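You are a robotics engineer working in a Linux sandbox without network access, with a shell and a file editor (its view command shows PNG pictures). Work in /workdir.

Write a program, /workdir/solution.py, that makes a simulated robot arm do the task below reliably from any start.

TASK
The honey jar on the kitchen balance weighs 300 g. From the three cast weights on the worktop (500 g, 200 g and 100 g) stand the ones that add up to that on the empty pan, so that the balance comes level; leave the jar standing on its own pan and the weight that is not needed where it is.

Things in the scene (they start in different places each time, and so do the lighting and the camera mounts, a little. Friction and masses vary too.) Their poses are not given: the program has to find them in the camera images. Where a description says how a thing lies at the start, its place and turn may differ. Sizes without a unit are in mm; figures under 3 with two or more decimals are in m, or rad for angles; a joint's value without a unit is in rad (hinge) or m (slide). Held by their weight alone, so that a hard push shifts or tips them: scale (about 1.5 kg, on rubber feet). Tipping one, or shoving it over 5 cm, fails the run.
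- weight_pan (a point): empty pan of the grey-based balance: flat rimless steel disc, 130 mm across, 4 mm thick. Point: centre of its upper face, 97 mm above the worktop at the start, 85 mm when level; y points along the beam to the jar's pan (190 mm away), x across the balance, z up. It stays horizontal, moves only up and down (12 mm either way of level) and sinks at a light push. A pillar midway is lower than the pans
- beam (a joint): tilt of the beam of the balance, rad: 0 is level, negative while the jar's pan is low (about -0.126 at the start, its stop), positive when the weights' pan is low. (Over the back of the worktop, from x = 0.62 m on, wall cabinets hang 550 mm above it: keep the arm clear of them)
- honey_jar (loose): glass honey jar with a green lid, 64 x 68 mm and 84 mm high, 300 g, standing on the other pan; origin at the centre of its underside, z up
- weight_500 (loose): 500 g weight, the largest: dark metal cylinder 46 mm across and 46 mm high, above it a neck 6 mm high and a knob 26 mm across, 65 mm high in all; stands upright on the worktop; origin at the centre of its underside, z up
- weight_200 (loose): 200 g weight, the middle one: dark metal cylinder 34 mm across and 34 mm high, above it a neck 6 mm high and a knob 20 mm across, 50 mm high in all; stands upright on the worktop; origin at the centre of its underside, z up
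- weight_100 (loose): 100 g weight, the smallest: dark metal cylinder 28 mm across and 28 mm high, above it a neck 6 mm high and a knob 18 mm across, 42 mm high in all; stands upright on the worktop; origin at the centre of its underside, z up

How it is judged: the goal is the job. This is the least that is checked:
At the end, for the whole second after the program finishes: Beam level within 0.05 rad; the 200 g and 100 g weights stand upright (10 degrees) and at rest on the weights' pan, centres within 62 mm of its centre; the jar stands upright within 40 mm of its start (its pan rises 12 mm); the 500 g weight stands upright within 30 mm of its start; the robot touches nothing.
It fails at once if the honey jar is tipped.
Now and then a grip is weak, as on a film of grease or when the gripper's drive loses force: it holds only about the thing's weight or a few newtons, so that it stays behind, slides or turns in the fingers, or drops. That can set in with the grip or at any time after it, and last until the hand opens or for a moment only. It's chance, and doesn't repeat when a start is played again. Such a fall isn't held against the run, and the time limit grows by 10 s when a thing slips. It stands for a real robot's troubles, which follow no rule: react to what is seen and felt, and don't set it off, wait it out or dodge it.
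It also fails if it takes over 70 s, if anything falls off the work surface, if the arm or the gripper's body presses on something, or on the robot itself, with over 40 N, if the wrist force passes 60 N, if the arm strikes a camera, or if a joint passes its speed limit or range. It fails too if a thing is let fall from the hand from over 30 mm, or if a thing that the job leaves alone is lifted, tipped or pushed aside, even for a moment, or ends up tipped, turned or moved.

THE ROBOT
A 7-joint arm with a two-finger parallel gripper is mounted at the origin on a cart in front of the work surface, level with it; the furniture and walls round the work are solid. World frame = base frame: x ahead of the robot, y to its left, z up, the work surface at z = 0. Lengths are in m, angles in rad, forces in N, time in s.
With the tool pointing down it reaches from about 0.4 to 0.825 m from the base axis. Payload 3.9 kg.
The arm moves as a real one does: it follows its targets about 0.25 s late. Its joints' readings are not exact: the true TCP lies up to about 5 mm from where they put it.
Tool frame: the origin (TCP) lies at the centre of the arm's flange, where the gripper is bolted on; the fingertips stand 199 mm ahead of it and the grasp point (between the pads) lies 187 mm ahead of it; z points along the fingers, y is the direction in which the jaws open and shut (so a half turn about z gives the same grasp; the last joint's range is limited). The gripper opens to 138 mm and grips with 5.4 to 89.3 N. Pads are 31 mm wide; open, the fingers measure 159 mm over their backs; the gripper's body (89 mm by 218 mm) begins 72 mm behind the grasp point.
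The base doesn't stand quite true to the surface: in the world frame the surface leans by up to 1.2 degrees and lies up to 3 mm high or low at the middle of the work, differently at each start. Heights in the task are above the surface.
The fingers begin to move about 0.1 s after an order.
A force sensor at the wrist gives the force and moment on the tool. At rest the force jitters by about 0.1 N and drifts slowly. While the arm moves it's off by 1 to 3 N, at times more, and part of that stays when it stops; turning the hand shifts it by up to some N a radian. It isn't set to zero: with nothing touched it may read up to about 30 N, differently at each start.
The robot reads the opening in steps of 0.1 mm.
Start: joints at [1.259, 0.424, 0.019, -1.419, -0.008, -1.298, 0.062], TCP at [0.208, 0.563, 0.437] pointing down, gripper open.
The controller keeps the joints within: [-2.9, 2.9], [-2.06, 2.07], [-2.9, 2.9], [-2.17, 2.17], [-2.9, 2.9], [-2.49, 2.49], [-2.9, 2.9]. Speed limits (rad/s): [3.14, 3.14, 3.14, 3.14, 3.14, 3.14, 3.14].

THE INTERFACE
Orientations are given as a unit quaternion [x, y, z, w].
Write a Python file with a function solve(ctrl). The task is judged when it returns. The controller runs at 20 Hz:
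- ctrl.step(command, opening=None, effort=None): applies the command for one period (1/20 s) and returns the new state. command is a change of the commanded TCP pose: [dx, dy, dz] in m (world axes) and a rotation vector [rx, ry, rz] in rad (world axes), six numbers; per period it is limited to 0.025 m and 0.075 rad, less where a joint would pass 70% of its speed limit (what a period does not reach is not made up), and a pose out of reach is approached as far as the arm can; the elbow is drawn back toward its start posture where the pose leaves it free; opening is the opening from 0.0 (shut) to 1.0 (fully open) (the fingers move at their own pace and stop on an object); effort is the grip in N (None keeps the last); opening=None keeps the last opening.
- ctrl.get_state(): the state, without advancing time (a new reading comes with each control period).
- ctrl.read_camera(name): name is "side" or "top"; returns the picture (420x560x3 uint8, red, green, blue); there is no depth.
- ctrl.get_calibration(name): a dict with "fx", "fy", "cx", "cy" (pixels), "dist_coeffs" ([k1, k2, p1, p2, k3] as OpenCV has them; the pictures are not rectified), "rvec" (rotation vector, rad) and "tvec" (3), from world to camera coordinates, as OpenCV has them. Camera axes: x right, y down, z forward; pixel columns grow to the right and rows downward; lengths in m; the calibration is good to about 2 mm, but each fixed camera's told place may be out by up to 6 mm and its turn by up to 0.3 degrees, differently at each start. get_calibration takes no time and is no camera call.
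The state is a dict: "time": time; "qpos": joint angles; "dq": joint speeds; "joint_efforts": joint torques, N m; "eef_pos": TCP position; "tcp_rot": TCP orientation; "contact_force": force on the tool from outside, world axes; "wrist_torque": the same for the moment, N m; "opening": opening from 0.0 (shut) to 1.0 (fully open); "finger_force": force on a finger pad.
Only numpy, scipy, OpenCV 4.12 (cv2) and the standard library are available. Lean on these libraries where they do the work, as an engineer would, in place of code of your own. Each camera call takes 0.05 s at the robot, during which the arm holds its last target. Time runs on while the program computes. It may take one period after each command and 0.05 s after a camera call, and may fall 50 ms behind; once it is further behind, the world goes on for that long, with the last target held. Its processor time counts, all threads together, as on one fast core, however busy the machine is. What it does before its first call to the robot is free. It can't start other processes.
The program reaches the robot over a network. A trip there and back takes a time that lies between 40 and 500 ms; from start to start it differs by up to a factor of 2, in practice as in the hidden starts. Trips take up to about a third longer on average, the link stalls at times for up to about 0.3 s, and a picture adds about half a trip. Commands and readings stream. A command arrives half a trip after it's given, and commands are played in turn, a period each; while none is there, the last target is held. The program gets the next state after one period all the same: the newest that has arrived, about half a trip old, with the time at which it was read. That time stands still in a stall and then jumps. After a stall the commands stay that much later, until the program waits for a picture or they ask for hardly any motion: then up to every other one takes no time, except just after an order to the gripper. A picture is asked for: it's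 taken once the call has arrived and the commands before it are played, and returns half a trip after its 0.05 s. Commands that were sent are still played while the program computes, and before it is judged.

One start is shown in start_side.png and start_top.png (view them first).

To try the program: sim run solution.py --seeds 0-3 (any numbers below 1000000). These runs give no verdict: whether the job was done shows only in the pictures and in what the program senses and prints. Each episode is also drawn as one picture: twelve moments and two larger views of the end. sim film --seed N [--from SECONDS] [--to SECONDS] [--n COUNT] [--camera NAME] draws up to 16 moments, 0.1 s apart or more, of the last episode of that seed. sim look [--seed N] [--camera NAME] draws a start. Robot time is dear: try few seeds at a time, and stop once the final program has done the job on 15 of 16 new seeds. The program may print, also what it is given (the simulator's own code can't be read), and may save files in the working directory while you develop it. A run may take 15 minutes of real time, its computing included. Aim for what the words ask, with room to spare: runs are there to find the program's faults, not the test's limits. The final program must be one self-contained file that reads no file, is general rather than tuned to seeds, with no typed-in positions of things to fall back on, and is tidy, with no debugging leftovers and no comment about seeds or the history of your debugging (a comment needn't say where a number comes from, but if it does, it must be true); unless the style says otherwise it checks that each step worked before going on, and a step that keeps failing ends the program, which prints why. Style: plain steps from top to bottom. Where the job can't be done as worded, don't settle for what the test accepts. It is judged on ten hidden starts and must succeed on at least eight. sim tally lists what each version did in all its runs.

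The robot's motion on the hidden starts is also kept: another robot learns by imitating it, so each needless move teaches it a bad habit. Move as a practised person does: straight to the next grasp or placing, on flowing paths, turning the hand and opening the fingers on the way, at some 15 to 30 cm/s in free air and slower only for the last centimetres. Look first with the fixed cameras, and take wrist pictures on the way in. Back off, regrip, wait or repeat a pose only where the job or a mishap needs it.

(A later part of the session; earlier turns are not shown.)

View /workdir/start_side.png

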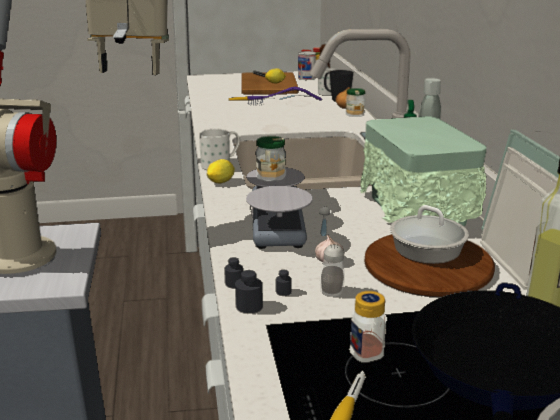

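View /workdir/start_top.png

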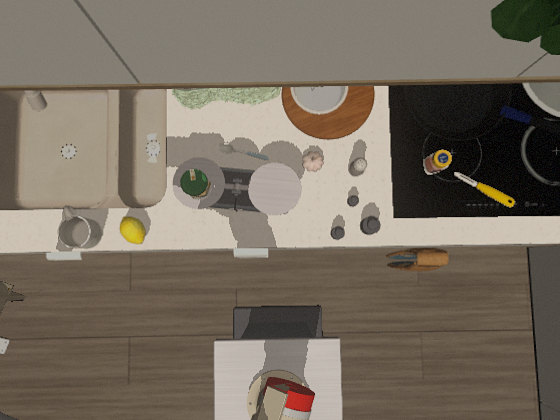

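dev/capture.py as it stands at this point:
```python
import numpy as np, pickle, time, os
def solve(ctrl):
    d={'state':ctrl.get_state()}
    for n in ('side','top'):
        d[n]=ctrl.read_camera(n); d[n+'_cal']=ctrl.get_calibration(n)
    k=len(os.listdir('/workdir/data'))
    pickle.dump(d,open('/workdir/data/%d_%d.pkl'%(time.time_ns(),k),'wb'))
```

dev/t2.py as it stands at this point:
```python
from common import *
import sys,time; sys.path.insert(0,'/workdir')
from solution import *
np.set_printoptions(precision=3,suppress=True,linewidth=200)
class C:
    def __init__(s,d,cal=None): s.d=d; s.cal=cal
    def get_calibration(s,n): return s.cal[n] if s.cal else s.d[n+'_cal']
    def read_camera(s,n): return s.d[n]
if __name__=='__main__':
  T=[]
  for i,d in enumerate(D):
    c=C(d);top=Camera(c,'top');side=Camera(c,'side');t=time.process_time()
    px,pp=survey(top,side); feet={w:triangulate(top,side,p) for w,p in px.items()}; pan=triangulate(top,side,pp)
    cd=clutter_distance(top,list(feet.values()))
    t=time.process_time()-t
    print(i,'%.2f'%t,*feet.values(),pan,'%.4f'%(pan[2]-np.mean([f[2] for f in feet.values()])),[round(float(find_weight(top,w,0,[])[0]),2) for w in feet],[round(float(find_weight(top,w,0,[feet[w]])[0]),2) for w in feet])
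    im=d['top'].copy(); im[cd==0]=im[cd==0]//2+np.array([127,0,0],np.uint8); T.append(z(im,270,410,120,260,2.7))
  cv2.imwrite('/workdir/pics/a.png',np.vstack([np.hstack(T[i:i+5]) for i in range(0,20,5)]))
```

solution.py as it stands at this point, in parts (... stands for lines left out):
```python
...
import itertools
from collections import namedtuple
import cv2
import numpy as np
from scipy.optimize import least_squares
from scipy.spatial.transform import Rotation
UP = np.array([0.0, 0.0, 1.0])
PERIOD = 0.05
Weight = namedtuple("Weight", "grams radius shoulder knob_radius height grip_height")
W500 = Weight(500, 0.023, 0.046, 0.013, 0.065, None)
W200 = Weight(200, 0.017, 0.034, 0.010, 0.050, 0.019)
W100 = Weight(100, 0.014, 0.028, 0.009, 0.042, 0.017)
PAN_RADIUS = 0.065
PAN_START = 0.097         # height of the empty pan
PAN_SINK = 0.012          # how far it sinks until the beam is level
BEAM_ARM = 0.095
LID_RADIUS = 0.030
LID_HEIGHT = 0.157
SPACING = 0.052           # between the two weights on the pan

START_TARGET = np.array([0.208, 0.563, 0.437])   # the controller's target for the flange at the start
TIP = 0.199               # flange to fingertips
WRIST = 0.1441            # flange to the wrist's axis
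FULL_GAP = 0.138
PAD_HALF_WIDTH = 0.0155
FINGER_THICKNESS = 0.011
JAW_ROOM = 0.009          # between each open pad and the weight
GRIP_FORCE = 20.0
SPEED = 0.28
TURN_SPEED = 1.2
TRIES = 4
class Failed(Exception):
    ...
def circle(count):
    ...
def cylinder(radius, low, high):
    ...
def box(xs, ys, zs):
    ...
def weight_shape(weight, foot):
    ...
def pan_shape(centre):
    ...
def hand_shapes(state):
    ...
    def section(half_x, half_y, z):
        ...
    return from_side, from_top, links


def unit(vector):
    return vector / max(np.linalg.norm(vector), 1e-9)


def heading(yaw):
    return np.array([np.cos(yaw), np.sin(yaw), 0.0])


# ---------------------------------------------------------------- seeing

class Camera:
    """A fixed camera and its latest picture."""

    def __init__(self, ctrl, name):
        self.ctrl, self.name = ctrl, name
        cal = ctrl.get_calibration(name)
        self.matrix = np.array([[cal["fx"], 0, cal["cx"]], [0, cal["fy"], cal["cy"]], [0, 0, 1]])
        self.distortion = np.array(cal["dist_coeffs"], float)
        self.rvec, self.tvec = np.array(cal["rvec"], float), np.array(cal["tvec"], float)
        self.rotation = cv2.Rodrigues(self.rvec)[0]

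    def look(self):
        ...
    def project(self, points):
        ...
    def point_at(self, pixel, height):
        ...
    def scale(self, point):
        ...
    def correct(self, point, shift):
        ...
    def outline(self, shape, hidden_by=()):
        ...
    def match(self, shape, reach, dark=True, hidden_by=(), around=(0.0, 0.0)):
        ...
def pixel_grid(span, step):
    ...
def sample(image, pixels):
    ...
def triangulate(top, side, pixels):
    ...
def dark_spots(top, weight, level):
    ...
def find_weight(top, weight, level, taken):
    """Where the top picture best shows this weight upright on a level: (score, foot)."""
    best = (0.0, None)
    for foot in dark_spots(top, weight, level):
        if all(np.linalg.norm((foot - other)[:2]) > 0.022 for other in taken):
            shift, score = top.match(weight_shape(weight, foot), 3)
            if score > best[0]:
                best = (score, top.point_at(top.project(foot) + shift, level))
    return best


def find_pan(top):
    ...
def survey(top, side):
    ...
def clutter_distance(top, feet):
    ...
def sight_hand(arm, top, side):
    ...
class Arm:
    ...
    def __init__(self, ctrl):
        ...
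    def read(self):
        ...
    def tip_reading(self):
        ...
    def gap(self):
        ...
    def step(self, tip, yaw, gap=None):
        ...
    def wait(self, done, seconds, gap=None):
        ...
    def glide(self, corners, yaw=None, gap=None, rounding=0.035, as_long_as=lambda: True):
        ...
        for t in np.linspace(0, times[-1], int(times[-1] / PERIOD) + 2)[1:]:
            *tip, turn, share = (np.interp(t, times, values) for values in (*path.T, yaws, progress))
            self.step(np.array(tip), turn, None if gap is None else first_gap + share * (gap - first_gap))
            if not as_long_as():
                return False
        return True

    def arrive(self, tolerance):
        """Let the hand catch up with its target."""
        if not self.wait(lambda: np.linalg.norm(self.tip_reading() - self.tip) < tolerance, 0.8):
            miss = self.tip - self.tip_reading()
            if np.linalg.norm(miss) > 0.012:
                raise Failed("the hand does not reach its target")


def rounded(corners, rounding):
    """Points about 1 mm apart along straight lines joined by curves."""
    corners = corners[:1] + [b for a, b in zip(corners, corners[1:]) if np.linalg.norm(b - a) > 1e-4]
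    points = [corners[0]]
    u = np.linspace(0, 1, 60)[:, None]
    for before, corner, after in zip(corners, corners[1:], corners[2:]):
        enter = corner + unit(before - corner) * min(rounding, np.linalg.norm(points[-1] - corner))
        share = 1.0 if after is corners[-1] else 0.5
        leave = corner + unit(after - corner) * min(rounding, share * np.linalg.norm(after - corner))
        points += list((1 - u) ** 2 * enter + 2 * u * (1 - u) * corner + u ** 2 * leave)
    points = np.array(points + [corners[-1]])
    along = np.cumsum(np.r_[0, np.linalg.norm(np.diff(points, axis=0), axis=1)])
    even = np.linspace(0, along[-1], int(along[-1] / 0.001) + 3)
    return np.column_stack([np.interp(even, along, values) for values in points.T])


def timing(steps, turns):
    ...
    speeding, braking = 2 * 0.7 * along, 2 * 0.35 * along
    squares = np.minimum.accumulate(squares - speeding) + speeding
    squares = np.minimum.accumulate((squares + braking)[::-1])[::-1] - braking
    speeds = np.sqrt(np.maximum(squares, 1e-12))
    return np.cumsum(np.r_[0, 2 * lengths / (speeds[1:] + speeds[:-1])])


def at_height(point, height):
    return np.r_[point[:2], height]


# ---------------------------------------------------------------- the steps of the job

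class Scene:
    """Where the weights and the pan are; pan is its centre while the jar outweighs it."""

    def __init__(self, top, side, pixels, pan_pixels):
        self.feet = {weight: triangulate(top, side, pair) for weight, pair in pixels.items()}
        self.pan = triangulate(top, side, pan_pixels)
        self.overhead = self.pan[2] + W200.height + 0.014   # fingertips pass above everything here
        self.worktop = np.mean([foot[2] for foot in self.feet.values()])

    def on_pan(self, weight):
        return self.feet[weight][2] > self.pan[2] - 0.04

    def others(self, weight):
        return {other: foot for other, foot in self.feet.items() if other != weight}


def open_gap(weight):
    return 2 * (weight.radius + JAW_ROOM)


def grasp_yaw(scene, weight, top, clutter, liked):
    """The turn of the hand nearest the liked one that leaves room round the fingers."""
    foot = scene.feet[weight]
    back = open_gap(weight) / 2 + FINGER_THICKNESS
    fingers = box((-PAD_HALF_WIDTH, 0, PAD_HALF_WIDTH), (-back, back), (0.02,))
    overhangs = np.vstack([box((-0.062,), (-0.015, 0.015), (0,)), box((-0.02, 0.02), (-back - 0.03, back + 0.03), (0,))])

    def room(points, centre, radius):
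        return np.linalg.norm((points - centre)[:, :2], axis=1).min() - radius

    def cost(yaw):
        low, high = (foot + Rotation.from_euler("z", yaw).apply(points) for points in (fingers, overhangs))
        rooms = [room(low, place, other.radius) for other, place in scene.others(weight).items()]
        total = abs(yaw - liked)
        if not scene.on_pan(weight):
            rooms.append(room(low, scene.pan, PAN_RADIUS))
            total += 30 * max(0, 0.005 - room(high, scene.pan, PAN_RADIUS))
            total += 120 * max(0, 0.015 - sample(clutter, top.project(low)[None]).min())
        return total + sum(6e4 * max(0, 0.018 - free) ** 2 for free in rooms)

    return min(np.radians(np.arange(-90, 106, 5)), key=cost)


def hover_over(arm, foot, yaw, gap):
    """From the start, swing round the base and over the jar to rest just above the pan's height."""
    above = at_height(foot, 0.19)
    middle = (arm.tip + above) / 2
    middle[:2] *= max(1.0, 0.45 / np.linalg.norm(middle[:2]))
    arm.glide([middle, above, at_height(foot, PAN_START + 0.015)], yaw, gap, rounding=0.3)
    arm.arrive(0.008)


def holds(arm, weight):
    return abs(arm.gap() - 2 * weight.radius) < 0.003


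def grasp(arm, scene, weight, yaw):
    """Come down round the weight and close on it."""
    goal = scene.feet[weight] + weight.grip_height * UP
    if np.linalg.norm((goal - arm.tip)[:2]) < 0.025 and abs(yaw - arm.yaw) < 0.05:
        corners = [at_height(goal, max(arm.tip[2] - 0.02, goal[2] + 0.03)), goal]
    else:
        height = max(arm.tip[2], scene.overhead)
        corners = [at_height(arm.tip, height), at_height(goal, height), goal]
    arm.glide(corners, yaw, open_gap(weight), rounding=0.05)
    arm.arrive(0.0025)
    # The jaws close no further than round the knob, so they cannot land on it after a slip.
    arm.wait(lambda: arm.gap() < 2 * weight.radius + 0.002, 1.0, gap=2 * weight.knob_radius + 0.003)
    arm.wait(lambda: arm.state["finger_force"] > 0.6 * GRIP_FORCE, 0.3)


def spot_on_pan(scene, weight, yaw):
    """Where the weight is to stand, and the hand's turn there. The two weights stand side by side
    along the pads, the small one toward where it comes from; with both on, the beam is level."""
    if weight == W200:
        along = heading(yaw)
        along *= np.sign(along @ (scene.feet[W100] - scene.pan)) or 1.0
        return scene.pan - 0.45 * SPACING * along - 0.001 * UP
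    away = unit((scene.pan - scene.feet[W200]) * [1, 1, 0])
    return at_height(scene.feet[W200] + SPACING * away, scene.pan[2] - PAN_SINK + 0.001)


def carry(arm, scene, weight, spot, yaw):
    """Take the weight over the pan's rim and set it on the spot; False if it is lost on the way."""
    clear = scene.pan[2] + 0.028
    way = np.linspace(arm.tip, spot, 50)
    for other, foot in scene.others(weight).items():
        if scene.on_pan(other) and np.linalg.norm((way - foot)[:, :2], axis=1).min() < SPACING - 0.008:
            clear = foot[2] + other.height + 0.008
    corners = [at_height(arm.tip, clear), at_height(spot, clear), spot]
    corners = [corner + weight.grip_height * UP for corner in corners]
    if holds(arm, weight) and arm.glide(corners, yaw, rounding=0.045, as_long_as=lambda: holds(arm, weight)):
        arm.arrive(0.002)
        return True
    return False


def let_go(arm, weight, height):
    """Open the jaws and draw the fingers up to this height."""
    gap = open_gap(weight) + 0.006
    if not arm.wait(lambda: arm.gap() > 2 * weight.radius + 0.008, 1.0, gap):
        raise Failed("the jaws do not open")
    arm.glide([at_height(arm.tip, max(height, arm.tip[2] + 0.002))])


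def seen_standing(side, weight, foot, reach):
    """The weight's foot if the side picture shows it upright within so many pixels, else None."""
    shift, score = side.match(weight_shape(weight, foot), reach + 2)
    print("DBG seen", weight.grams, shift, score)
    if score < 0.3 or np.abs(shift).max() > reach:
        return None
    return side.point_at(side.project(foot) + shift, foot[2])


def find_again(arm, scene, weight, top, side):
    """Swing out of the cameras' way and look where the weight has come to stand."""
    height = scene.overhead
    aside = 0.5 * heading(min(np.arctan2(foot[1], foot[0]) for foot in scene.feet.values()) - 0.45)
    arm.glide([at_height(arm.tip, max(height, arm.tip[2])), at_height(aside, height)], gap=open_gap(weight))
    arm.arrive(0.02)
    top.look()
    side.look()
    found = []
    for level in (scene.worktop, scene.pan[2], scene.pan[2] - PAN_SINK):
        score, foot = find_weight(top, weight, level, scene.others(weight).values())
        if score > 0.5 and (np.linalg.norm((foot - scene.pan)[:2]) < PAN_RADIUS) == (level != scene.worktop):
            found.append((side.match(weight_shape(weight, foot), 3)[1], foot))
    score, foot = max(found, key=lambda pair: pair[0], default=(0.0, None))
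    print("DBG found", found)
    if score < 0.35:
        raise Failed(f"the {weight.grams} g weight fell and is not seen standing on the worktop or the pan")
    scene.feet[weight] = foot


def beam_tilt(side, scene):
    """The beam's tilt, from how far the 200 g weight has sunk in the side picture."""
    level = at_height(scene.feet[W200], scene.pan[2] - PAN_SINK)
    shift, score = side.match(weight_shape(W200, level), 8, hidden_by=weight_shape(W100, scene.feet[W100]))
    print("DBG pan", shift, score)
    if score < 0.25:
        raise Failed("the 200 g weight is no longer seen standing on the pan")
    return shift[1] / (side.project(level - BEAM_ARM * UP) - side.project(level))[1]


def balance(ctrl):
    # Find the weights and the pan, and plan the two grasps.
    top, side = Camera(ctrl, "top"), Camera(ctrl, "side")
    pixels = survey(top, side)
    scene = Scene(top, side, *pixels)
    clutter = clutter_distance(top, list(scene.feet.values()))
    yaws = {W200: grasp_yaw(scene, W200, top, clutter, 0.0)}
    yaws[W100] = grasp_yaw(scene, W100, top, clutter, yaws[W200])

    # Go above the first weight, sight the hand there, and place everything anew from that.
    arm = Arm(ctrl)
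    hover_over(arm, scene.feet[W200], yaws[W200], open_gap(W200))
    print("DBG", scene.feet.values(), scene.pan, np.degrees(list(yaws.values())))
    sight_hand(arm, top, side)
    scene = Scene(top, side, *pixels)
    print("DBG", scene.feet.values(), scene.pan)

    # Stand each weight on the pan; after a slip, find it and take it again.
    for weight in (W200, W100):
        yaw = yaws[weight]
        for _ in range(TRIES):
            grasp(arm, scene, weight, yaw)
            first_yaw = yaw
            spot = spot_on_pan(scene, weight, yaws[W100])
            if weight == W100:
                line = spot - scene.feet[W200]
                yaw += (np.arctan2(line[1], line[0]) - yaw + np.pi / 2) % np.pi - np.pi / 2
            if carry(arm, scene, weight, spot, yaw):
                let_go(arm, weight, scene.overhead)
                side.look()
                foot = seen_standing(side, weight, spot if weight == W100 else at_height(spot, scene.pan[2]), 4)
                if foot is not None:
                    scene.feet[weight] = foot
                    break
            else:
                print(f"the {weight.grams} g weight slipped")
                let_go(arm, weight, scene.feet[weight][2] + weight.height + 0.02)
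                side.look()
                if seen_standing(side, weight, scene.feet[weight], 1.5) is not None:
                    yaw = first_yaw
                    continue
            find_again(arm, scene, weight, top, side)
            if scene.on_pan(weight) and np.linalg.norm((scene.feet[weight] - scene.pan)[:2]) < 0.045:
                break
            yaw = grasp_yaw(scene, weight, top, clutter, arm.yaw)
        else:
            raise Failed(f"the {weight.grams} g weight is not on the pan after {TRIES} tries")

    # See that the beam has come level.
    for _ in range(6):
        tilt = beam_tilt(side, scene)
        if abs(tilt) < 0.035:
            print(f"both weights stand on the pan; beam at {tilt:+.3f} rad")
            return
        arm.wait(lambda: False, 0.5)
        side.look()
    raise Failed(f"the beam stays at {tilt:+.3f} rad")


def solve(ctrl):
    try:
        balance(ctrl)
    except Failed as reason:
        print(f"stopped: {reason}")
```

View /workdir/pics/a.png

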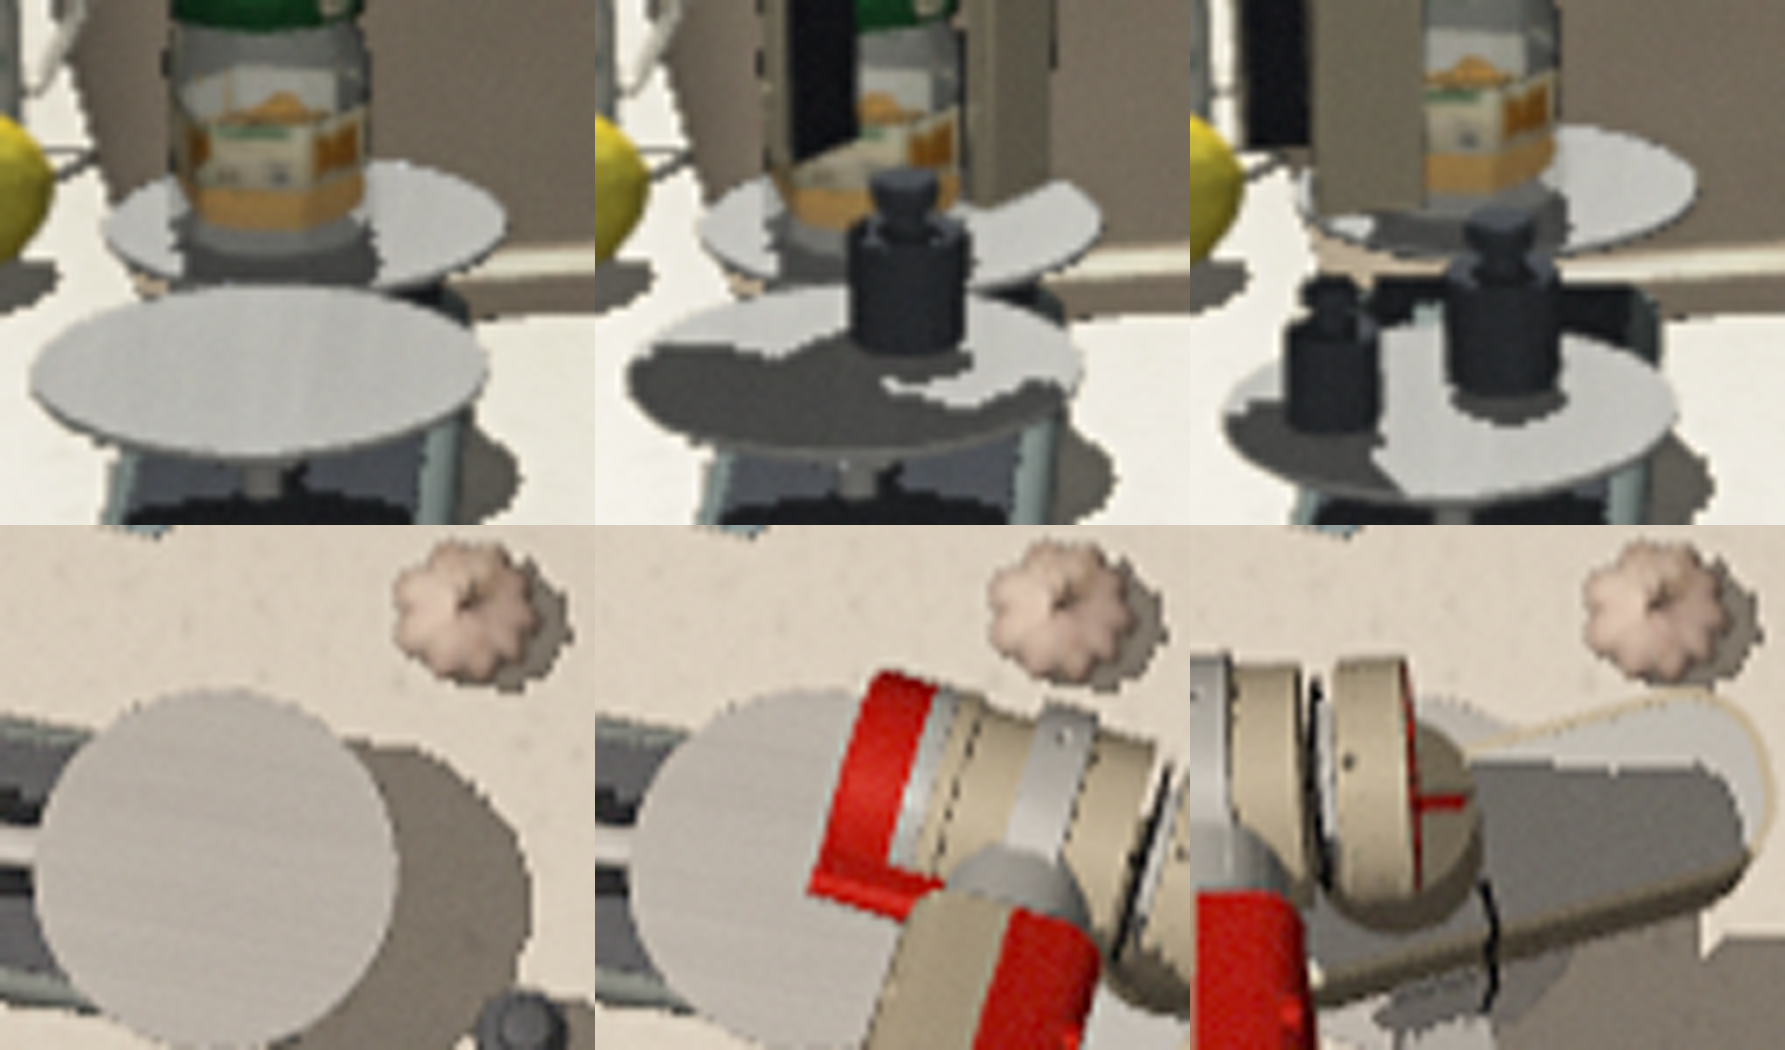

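```bash
cd /workdir; python3 - <<'E'
s=open('solution.py').read()
def rep(a,b):
    global s
    assert s.count(a)==1,a
    s=s.replace(a,b)
a=s.index("    def arrive(self"); b=s.index("def rounded(")
s=s[:a]+'''    def arrive(self, tolerance):
        """Let the hand catch up with its target: to this tolerance in height, twice that sideways."""
        def miss():
            return np.linalg.norm((self.tip_reading() - self.tip) * [0.5, 0.5, 1])

        if not self.wait(lambda: miss() < tolerance, 2.0) and miss() > tolerance + 0.004:
            raise Failed("the hand does not reach its target")


'''+s[b:]
rep("SPACING = 0.052           # between the two weights on the pan\n","OFF_CENTRE = 0.026        # of each weight on the pan\n")
rep('''def heading(yaw):
    return np.array([np.cos(yaw), np.sin(yaw), 0.0])
''','''def heading(yaw):
    return np.array([np.cos(yaw), np.sin(yaw), 0.0])


def at_height(point, height):
    return np.r_[point[:2], height]


def apart(a, b):
    """Horizontal distance."""
    return np.linalg.norm((a - b)[..., :2], axis=-1)
''')
rep("if all(np.linalg.norm((foot - other)[:2]) > 0.022 for other in taken):","if all(apart(foot, other) > 0.022 for other in taken):")
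s=s[:s.rindex("def at_height(")]+'''# ---------------------------------------------------------------- the steps of the job

class Scene:
    """Where the weights stand, and the centre of the pan while the jar outweighs it."""

    def __init__(self, top, side, weight_pixels, pan_pixels):
        self.feet = {weight: triangulate(top, side, pixels) for weight, pixels in weight_pixels.items()}
        self.pan = triangulate(top, side, pan_pixels)
        self.worktop = np.mean([foot[2] for foot in self.feet.values()])
        self.overhead = self.pan[2] + W200.height + 0.014   # the fingertips clear a loaded pan here

    def pan_under(self, weight):
        """The pan's height once this weight is on it: it sinks only with the second one."""
        return self.pan[2] - (PAN_SINK if weight == W100 else 0.0)

    def on_pan(self, weight):
        return self.feet[weight][2] > self.worktop + PAN_START / 2

    def others(self, weight):
        return {other: foot for other, foot in self.feet.items() if other != weight}


def open_gap(weight):
    return 2 * (weight.radius + JAW_ROOM)


def holds(arm, weight):
    return abs(arm.gap() - 2 * weight.radius) < 0.003


def grasp_yaw(scene, weight, top, clutter, liked):
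    """The turn of the hand nearest the liked one that leaves room round the fingers, and keeps
    their carriages and the bracket on the hand's side from passing low over the pan."""
    back = open_gap(weight) / 2 + FINGER_THICKNESS
    fingers = box((-PAD_HALF_WIDTH, 0, PAD_HALF_WIDTH), (-back, back), (0.02,))
    carriages = box((-0.02, 0.02), (-back - 0.03, back + 0.03), (0.1,))
    bracket = box((-0.062,), (-0.015, 0.015), (0.1,))

    def cost(yaw):
        low, high = (scene.feet[weight] + Rotation.from_euler("z", yaw).apply(points)
                     for points in (fingers, np.vstack([carriages, bracket])))
        rooms = [apart(low, foot).min() - other.radius for other, foot in scene.others(weight).items()]
        total = abs(yaw - liked)
        if not scene.on_pan(weight):
            rooms.append(apart(low, scene.pan).min() - PAN_RADIUS)
            total += 60 * max(0, 0.005 + PAN_RADIUS - apart(high, scene.pan).min())
            total += 120 * max(0, 0.015 - sample(clutter, top.project(low)[None]).min())
        return total + sum(6e4 * max(0, 0.018 - room) ** 2 for room in rooms)

    return min(np.radians(np.arange(-90, 106, 5)), key=cost)


def hover_over(arm, weight, foot, yaw):
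    """From the start, swing round the base and over the jar to rest above the weight."""
    above = at_height(foot, LID_HEIGHT + 0.035)
    middle = (arm.tip + above) / 2
    middle[:2] *= max(1.0, 0.45 / np.linalg.norm(middle[:2]))
    arm.glide([middle, above, at_height(foot, PAN_START + 0.015)], yaw, open_gap(weight), rounding=0.3)
    arm.arrive(0.008)


def grasp(arm, scene, weight, yaw):
    """Come down round the weight and close on it; tells whether it is held."""
    goal = scene.feet[weight] + weight.grip_height * UP
    if apart(goal, arm.tip) < 0.025 and abs(yaw - arm.yaw) < 0.05:
        corners = [at_height(goal, max(arm.tip[2] - 0.02, goal[2] + 0.03)), goal]
    else:
        height = max(arm.tip[2], scene.overhead)
        corners = [at_height(arm.tip, height), at_height(goal, height), goal]
    arm.glide(corners, yaw, open_gap(weight), rounding=0.05)
    arm.arrive(0.0025)
    # The jaws stay wider than the knob, so that they cannot come down on it after a slip.
    arm.wait(lambda: arm.gap() < 2 * weight.radius + 0.002, 1.5, gap=2 * weight.knob_radius + 0.003)
    arm.wait(lambda: arm.state["finger_force"] > 0.6 * GRIP_FORCE, 0.3)
    return holds(arm, weight)


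def place_on_pan(scene, weight, yaws):
    """Where the weight is to stand, and the hand's turn there. The two stand side by side along
    the pads of the second grasp, the 100 g weight on the side it comes from."""
    if weight == W200:
        along = heading(yaws[W100])
        return scene.pan - np.copysign(OFF_CENTRE, along @ (scene.feet[W100] - scene.pan)) * along, yaws[W200]
    first = scene.feet[W200]
    line = np.arctan2(*(scene.pan - first)[1::-1])
    spot = first + max(apart(first, scene.pan) + OFF_CENTRE, 0.044) * heading(line)
    turn = (line - yaws[W100] + np.pi / 2) % np.pi - np.pi / 2
    return at_height(spot, scene.pan_under(W100)), yaws[W100] + turn


def carry(arm, scene, weight, spot, yaw):
    """Take the weight over the pan's rim and set it on the spot; False if it is lost on the way."""
    clear = scene.pan[2] + 0.028
    for other, foot in scene.others(weight).items():
        if scene.on_pan(other) and apart(np.linspace(arm.tip, spot, 50), foot).min() < 0.042:
            clear = foot[2] + other.height + 0.008
    corners = np.array([at_height(arm.tip, clear), at_height(spot, clear), spot]) + weight.grip_height * UP
    if not arm.glide(corners, yaw, rounding=0.045, as_long_as=lambda: holds(arm, weight)):
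        return False
    arm.arrive(0.002)
    return True


def let_go(arm, weight, height):
    """Open the jaws and draw the fingertips up to at least this height."""
    if not arm.wait(lambda: arm.gap() > 2 * weight.radius + 0.008, 1.5, open_gap(weight) + 0.006):
        raise Failed("the jaws do not open")
    if arm.tip[2] < height - 0.005:
        arm.glide([at_height(arm.tip, height)])


def seen_standing(side, weight, foot, reach):
    """Whether a new side picture shows the weight upright within so many pixels of this place."""
    side.look()
    shift, score = side.match(weight_shape(weight, foot), reach + 2)
    print("DBG seen", weight.grams, shift, score)
    return score > 0.3 and np.abs(shift).max() <= reach


def find_again(arm, scene, weight, top, side):
    """Swing out of the cameras' way and look where the weight has come to stand."""
    height = max(arm.tip[2], scene.overhead)
    aside = 0.5 * heading(min(np.arctan2(foot[1], foot[0]) for foot in scene.feet.values()) - 0.45)
    arm.glide([at_height(arm.tip, height), at_height(aside, height)])
    arm.arrive(0.02)
    top.look()
    side.look()
    found = []
    for level, on_pan in ((scene.worktop, False), (scene.pan_under(weight), True)):
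        score, foot = find_weight(top, weight, level, scene.others(weight).values())
        print("DBG top", score, foot)
        if score > 0.5 and (apart(foot, scene.pan) < PAN_RADIUS) == on_pan:
            found.append((side.match(weight_shape(weight, foot), 3)[1], foot))
    score, foot = max(found, key=lambda pair: pair[0], default=(0.0, None))
    print("DBG found", found)
    if score < 0.35:
        raise Failed(f"the {weight.grams} g weight fell and is not seen standing on the worktop or the pan")
    return foot


def beam_tilt(side, scene):
    """The beam's tilt, from the heights of the pan and its two weights in the side picture."""
    level = scene.pan - PAN_SINK * UP
    large, small = (weight_shape(weight, at_height(scene.feet[weight], level[2])) for weight in (W200, W100))
    matches = [side.match(pan_shape(level), 8, dark=False, hidden_by=large + small),
               side.match(large, 8, hidden_by=small), side.match(small, 8, hidden_by=large)]
    print("DBG pan", matches)
    sunk = np.median([shift[1] for shift, _ in matches])
    return sunk / (side.project(level - BEAM_ARM * UP) - side.project(level))[1]


def balance(ctrl):
    # Find the weights and the pan, and choose the two grasps.
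    top, side = Camera(ctrl, "top"), Camera(ctrl, "side")
    pixels = survey(top, side)
    scene = Scene(top, side, *pixels)
    clutter = clutter_distance(top, list(scene.feet.values()))
    yaws = {W200: grasp_yaw(scene, W200, top, clutter, 0.0)}
    yaws[W100] = grasp_yaw(scene, W100, top, clutter, yaws[W200])

    # Go above the first weight, sight the hand there, and place everything anew from that.
    arm = Arm(ctrl)
    hover_over(arm, W200, scene.feet[W200], yaws[W200])
    sight_hand(arm, top, side)
    scene = Scene(top, side, *pixels)
    print("DBG", scene.feet.values(), scene.pan, np.degrees(list(yaws.values())))

    # Stand each weight on the pan. After a slip, see where it is and take it again.
    for weight in (W200, W100):
        for _ in range(TRIES):
            foot = scene.feet[weight]
            spot, yaw = place_on_pan(scene, weight, yaws)
            if grasp(arm, scene, weight, yaws[weight]) and carry(arm, scene, weight, spot, yaw):
                let_go(arm, weight, scene.overhead)
                if seen_standing(side, weight, spot, 4):
                    scene.feet[weight] = spot
                    break
                print(f"the {weight.grams} g weight is not where it was set down")
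            else:
                print(f"the {weight.grams} g weight slipped")
                let_go(arm, weight, foot[2] + weight.height + 0.025)
                if apart(arm.tip, foot) < 0.012 and seen_standing(side, weight, foot, 1.5):
                    continue
            scene.feet[weight] = find_again(arm, scene, weight, top, side)
            if apart(scene.feet[weight], scene.pan) + weight.radius < PAN_RADIUS:
                break
            yaws[weight] = grasp_yaw(scene, weight, top, clutter, arm.yaw)
        else:
            raise Failed(f"the {weight.grams} g weight is not on the pan after {TRIES} tries")

    # See that the beam has come level.
    for _ in range(6):
        tilt = beam_tilt(side, scene)
        if abs(tilt) < 0.035:
            print(f"both weights stand on the pan, beam at {tilt:+.3f} rad")
            return
        arm.wait(lambda: False, 0.5)
        side.look()
    raise Failed(f"the beam stays at {tilt:+.3f} rad")


def solve(ctrl):
    try:
        balance(ctrl)
    except Failed as reason:
        print(f"stopped: {reason}")
'''
open('solution.py','w').write(s)
E
sim run dev/capture.py --seeds 100-139 | grep -c ran
cat > dev/t3.py <<'E'
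from t2 import *
T=[]
for i,d in enumerate(D):
    c=C(d);top=Camera(c,'top');side=Camera(c,'side')
    try: px=survey(top,side)
    except Failed as e: print(i,'FAIL',e); continue
    sc=Scene(top,side,*px); cl=clutter_distance(top,list(sc.feet.values()))
    y={W200:grasp_yaw(sc,W200,top,cl,0)};y[W100]=grasp_yaw(sc,W100,top,cl,y[W200])
    im=z(d['top'],260,410,130,260,2.13); out=[]
    for w in y:
        back=open_gap(w)/2+FINGER_THICKNESS;R=Rotation.from_euler('z',y[w])
        low=sc.feet[w]+R.apply(box((-.0155,0,.0155),(-back,back),(.02,)))
        hi=sc.feet[w]+R.apply(np.vstack([box((-.02,0,.02),(-back-.03,back+.03),(.1,)),box((-.062,),(-.015,.015),(.1,))]))
        out+=[np.degrees(y[w]),1e3*min(apart(low,f).min()-o.radius for o,f in sc.others(w).items()),1e3*(apart(low,sc.pan).min()-.065),1e3*(apart(hi,sc.pan).min()-.065),1e3*sample(cl,top.project(low)[None]).min()]
        for sg in(-1,1):
            q=top.project(sc.feet[w]+R.apply(box((-.0155,.0155),(sg*(back-.011),sg*back),(.02,))[[0,1,3,2]]))
            cv2.polylines(im,[np.round((q-[260,130]+.5)*2.13).astype(np.int32)],True,(0,0,255) if w==W200 else (255,0,0))
    for q in top.outline(pan_shape(sc.pan))[0]: cv2.circle(im,tuple(np.round((q-[260,130]+.5)*2.13).astype(int)),0,(0,160,0),-1)
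    zs=[f[2] for f in sc.feet.values()]
    print(i,np.round(out).astype(int),'dz %.1f spread %.1f'%(1e3*(sc.pan[2]-sc.worktop),1e3*np.ptp(zs)),[round(float(top.match(weight_shape(w,top.point_at(px[0][w][0],0)),1)[1]),2) for w in px[0]],'xmax %.3f'%max(sc.feet[W100][0],sc.feet[W200][0],sc.pan[0]))
    T.append(im)
for k in (0,1): cv2.imwrite(f'/workdir/pics/fit{k}.png',np.vstack([np.hstack(T[i:i+6]) for i in range(30*k,30*k+30,6)]))
E
OMP_NUM_THREADS=1 python3 dev/t3.py
```

View /workdir/pics/fit1.png

```text
40
0 [  0  34 161 131  47   0  35 115  85  39] dz 102.0 spread 0.6 [0.87, 0.9, 0.91] xmax 0.507
1 [  0  60  75  45  18   0  74 188 158  36] dz 97.1 spread 2.1 [0.85, 0.88, 0.88] xmax 0.541
2 [  0  64  53  24  59   0  63 174 144  29] dz 96.2 spread 3.0 [0.89, 0.89, 0.9] xmax 0.546
3 [ 45  63  36  35   8  45  33 115  93  51] dz 101.4 spread 1.7 [0.85, 0.75, 0.89] xmax 0.496
4 [  0  28 155 125  71   0  26 103  73  76] dz 97.9 spread 0.8 [0.86, 0.87, 0.87] xmax 0.519
5 [  0  44 178 148  34 -15  20  89  59  53] dz 103.5 spread 1.7 [0.88, 0.87, 0.89] xmax 0.504
6 [  0  29 111  81  33   0  39 192 162  36] dz 96.9 spread 1.6 [0.77, 0.79, 0.81] xmax 0.474
7 [  0  24 167 137  64   0  70 179 149  30] dz 101.4 spread 0.5 [0.88, 0.9, 0.92] xmax 0.562
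8 [  0  20 114  83  69  40  17 169 158  22] dz 95.8 spread 1.8 [0.89, 0.89, 0.88] xmax 0.545
9 [  0  32  80  50  33   0  31 149 120  45] dz 96.6 spread 1.4 [0.86, 0.9, 0.9] xmax 0.539
10 [  0  27 125  95  76  -5  74  93  66  14] dz 98.4 spread 1.6 [0.77, 0.83, 0.85] xmax 0.575
11 [ 0 37 90 60 27  0 37 54 26 22] dz 95.5 spread 0.8 [0.89, 0.89, 0.83] xmax 0.485
12 [  0  58 117  87  33   0  61 241 211  20] dz 95.4 spread 1.2 [0.86, 0.87, 0.89] xmax 0.519
13 [ 25  43  20   7  26  25  48 102  72  33] dz 99.3 spread 1.3 [0.81, 0.79, 0.84] xmax 0.530
14 [  0  45 126  95  89  10  75  25   6  54] dz 95.5 spread 1.5 [0.86, 0.87, 0.9] xmax 0.523
15 [85 14 23 35 42 85 27 76 74 48] dz 95.4 spread 0.2 [0.89, 0.88, 0.9] xmax 0.477
16 [  0  22 154 124  37  25  18 129 101  20] dz 101.0 spread 0.9 [0.73, 0.76, 0.77] xmax 0.488
17 [  0 100 154 125  36   0  21 158 128  35] dz 100.1 spread 1.1 [0.81, 0.83, 0.87] xmax 0.558
18 [  0  61 189 159  46   0  17 133 103  77] dz 100.1 spread 1.2 [0.9, 0.89, 0.9] xmax 0.556
19 [  0  62 100  70  53   0  59 144 114  41] dz 100.7 spread 1.7 [0.84, 0.89, 0.89] xmax 0.523
20 [  0  33  94  65  41   0  33 183 154  15] dz 102.0 spread 1.3 [0.86, 0.86, 0.87] xmax 0.523
21 [40 71 19 17 20 40 72 95 65 44] dz 95.3 spread 1.9 [0.87, 0.84, 0.9] xmax 0.554
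22 [-40  17  84  54  17 -40  46  49  25  45] dz 99.4 spread 1.5 [0.67, 0.77, 0.81] xmax 0.530
23 FAIL the honey jar is not to be seen
24 [  0  66 150 120  34   0  43 151 121  68] dz 98.4 spread 2.4 [0.86, 0.88, 0.89] xmax 0.539
25 [ 20  88  27   8  37  20  97 182 158  26] dz 98.1 spread 1.4 [0.88, 0.89, 0.9] xmax 0.511
26 [  0  25  96  66  52   0  17 171 141  74] dz 99.5 spread 1.0 [0.85, 0.86, 0.87] xmax 0.506
27 [-5 18 91 61 20 20 18 81 51 58] dz 93.6 spread 1.1 [0.87, 0.86, 0.91] xmax 0.495
28 [  0  26 135 104  42   0  37 137 107  78] dz 91.6 spread 0.8 [0.9, 0.9, 0.91] xmax 0.488
29 [  0  31 162 132  43   0  31  90  61  33] dz 101.2 spread 1.4 [0.82, 0.9, 0.9] xmax 0.498
30 [  0  63 139 109  50  15  76  29   5  31] dz 95.1 spread 1.2 [0.9, 0.89, 0.89] xmax 0.472
31 [ 75  18 119 121  53  80  18 168 163  10] dz 95.9 spread 0.3 [0.89, 0.88, 0.87] xmax 0.508
32 [ 0 41 44 14 16  0 38 96 66 60] dz 99.9 spread 0.3 [0.81, 0.83, 0.83] xmax 0.555
33 [  0  23  49  19  43   0  23 128  98  21] dz 96.0 spread 2.6 [0.87, 0.88, 0.89] xmax 0.470
34 [ 25  33  22   8  42  25  91 121  91  22] dz 96.1 spread 2.3 [0.8, 0.8, 0.86] xmax 0.562
35 FAIL the honey jar is not to be seen
36 [  0  41  44  14  25   0  28 137 107  47] dz 98.8 spread 0.5 [0.88, 0.89, 0.88] xmax 0.523
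37 [  0  23 132 102  29   0  20  92  62  59] dz 98.6 spread 1.5 [0.73, 0.77, 0.76] xmax 0.510
38 [  0  53 144 114  77   0  69 140 110  24] dz 99.7 spread 0.3 [0.86, 0.89, 0.9] xmax 0.569
39 [  0  71 122  92  20   0  23 133 102  50] dz 100.6 spread 1.1 [0.89, 0.89, 0.91] xmax 0.533
40 [  0  20 148 120  47   0  34  70  40  50] dz 98.0 spread 1.3 [0.73, 0.8, 0.85] xmax 0.539
41 [ 0 56 50 33 25  0 90 42 12 15] dz 96.0 spread 2.9 [0.86, 0.86, 0.9] xmax 0.557
42 [  0  35  60  31  43   0  31 108  78  53] dz 96.0 spread 0.9 [0.82, 0.81, 0.81] xmax 0.491
43 [ 25  55 139 108  10  25  35 148 126  25] dz 100.6 spread 2.1 [0.9, 0.91, 0.87] xmax 0.561
44 [  0  33 154 123  57   0  32  77  47  57] dz 98.0 spread 1.8 [0.88, 0.89, 0.92] xmax 0.519
45 [  0  90 112  82  28   0  21 114  86  28] dz 97.9 spread 1.6 [0.82, 0.79, 0.81] xmax 0.550
46 [ 55  75  19  18  45  55  22 166 156  18] dz 92.6 spread 0.7 [0.86, 0.77, 0.9] xmax 0.495
47 [  5  14 135 109  21   5  32 105  75  57] dz 99.0 spread 1.7 [0.81, 0.84, 0.83] xmax 0.527
48 [-55  19 124 103  25 -55  34 105  62  29] dz 99.3 spread 2.5 [0.8, 0.87, 0.92] xmax 0.518
49 [  0  30 118  89  20   0  55  97  68  46] dz 97.8 spread 0.4 [0.84, 0.86, 0.87] xmax 0.507
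50 [  0  48 185 156  26   0  78 171 141  34] dz 100.3 spread 0.6 [0.82, 0.84, 0.88] xmax 0.524
51 [ 50  17 127 109  10  55  17 192 175  48] dz 96.4 spread 1.6 [0.88, 0.89, 0.89] xmax 0.466
52 [  0  84  53  23  33   0  46 239 209  17] dz 95.1 spread 1.7 [0.87, 0.82, 0.87] xmax 0.547
53 [-10  19  87  57  21 -10  17 128  98  61] dz 94.7 spread 0.8 [0.87, 0.88, 0.89] xmax 0.490
54 [  0  20  96  65  39   0  20 168 138  25] dz 91.6 spread 2.0 [0.8, 0.82, 0.83] xmax 0.497
55 [  0  68 155 127  23 -25  19  44  14  50] dz 98.2 spread 1.3 [0.69, 0.89, 0.89] xmax 0.538
56 [ 15  24 141 110  15  95  38  21  27  14] dz 97.8 spread 2.3 [0.87, 0.89, 0.81] xmax 0.478
57 [  0  36  48  18  31   0  41 155 125  59] dz 100.1 spread 0.9 [0.84, 0.76, 0.86] xmax 0.459
58 FAIL the two cameras do not agree on the empty pan
59 FAIL the two cameras do not agree on the empty pan
Traceback (most recent call last):
  File "/workdir/dev/t3.py", line 22, in <module>
    for k in (0,1): cv2.imwrite(f'/workdir/pics/fit{k}.png',np.vstack([np.hstack(T[i:i+6]) for i in range(30*k,30*k+30,6)]))
                                                            ~~~~~~~~~^^^^^^^^^^^^^^^^^^^^^^^^^^^^^^^^^^^^^^^^^^^^^^^^^^^^^^
ValueError: all the input array dimensions except for the concatenation axis must match exactly, but along dimension 1, the array at index 0 has size 1920 and the array at index 4 has size 640
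```

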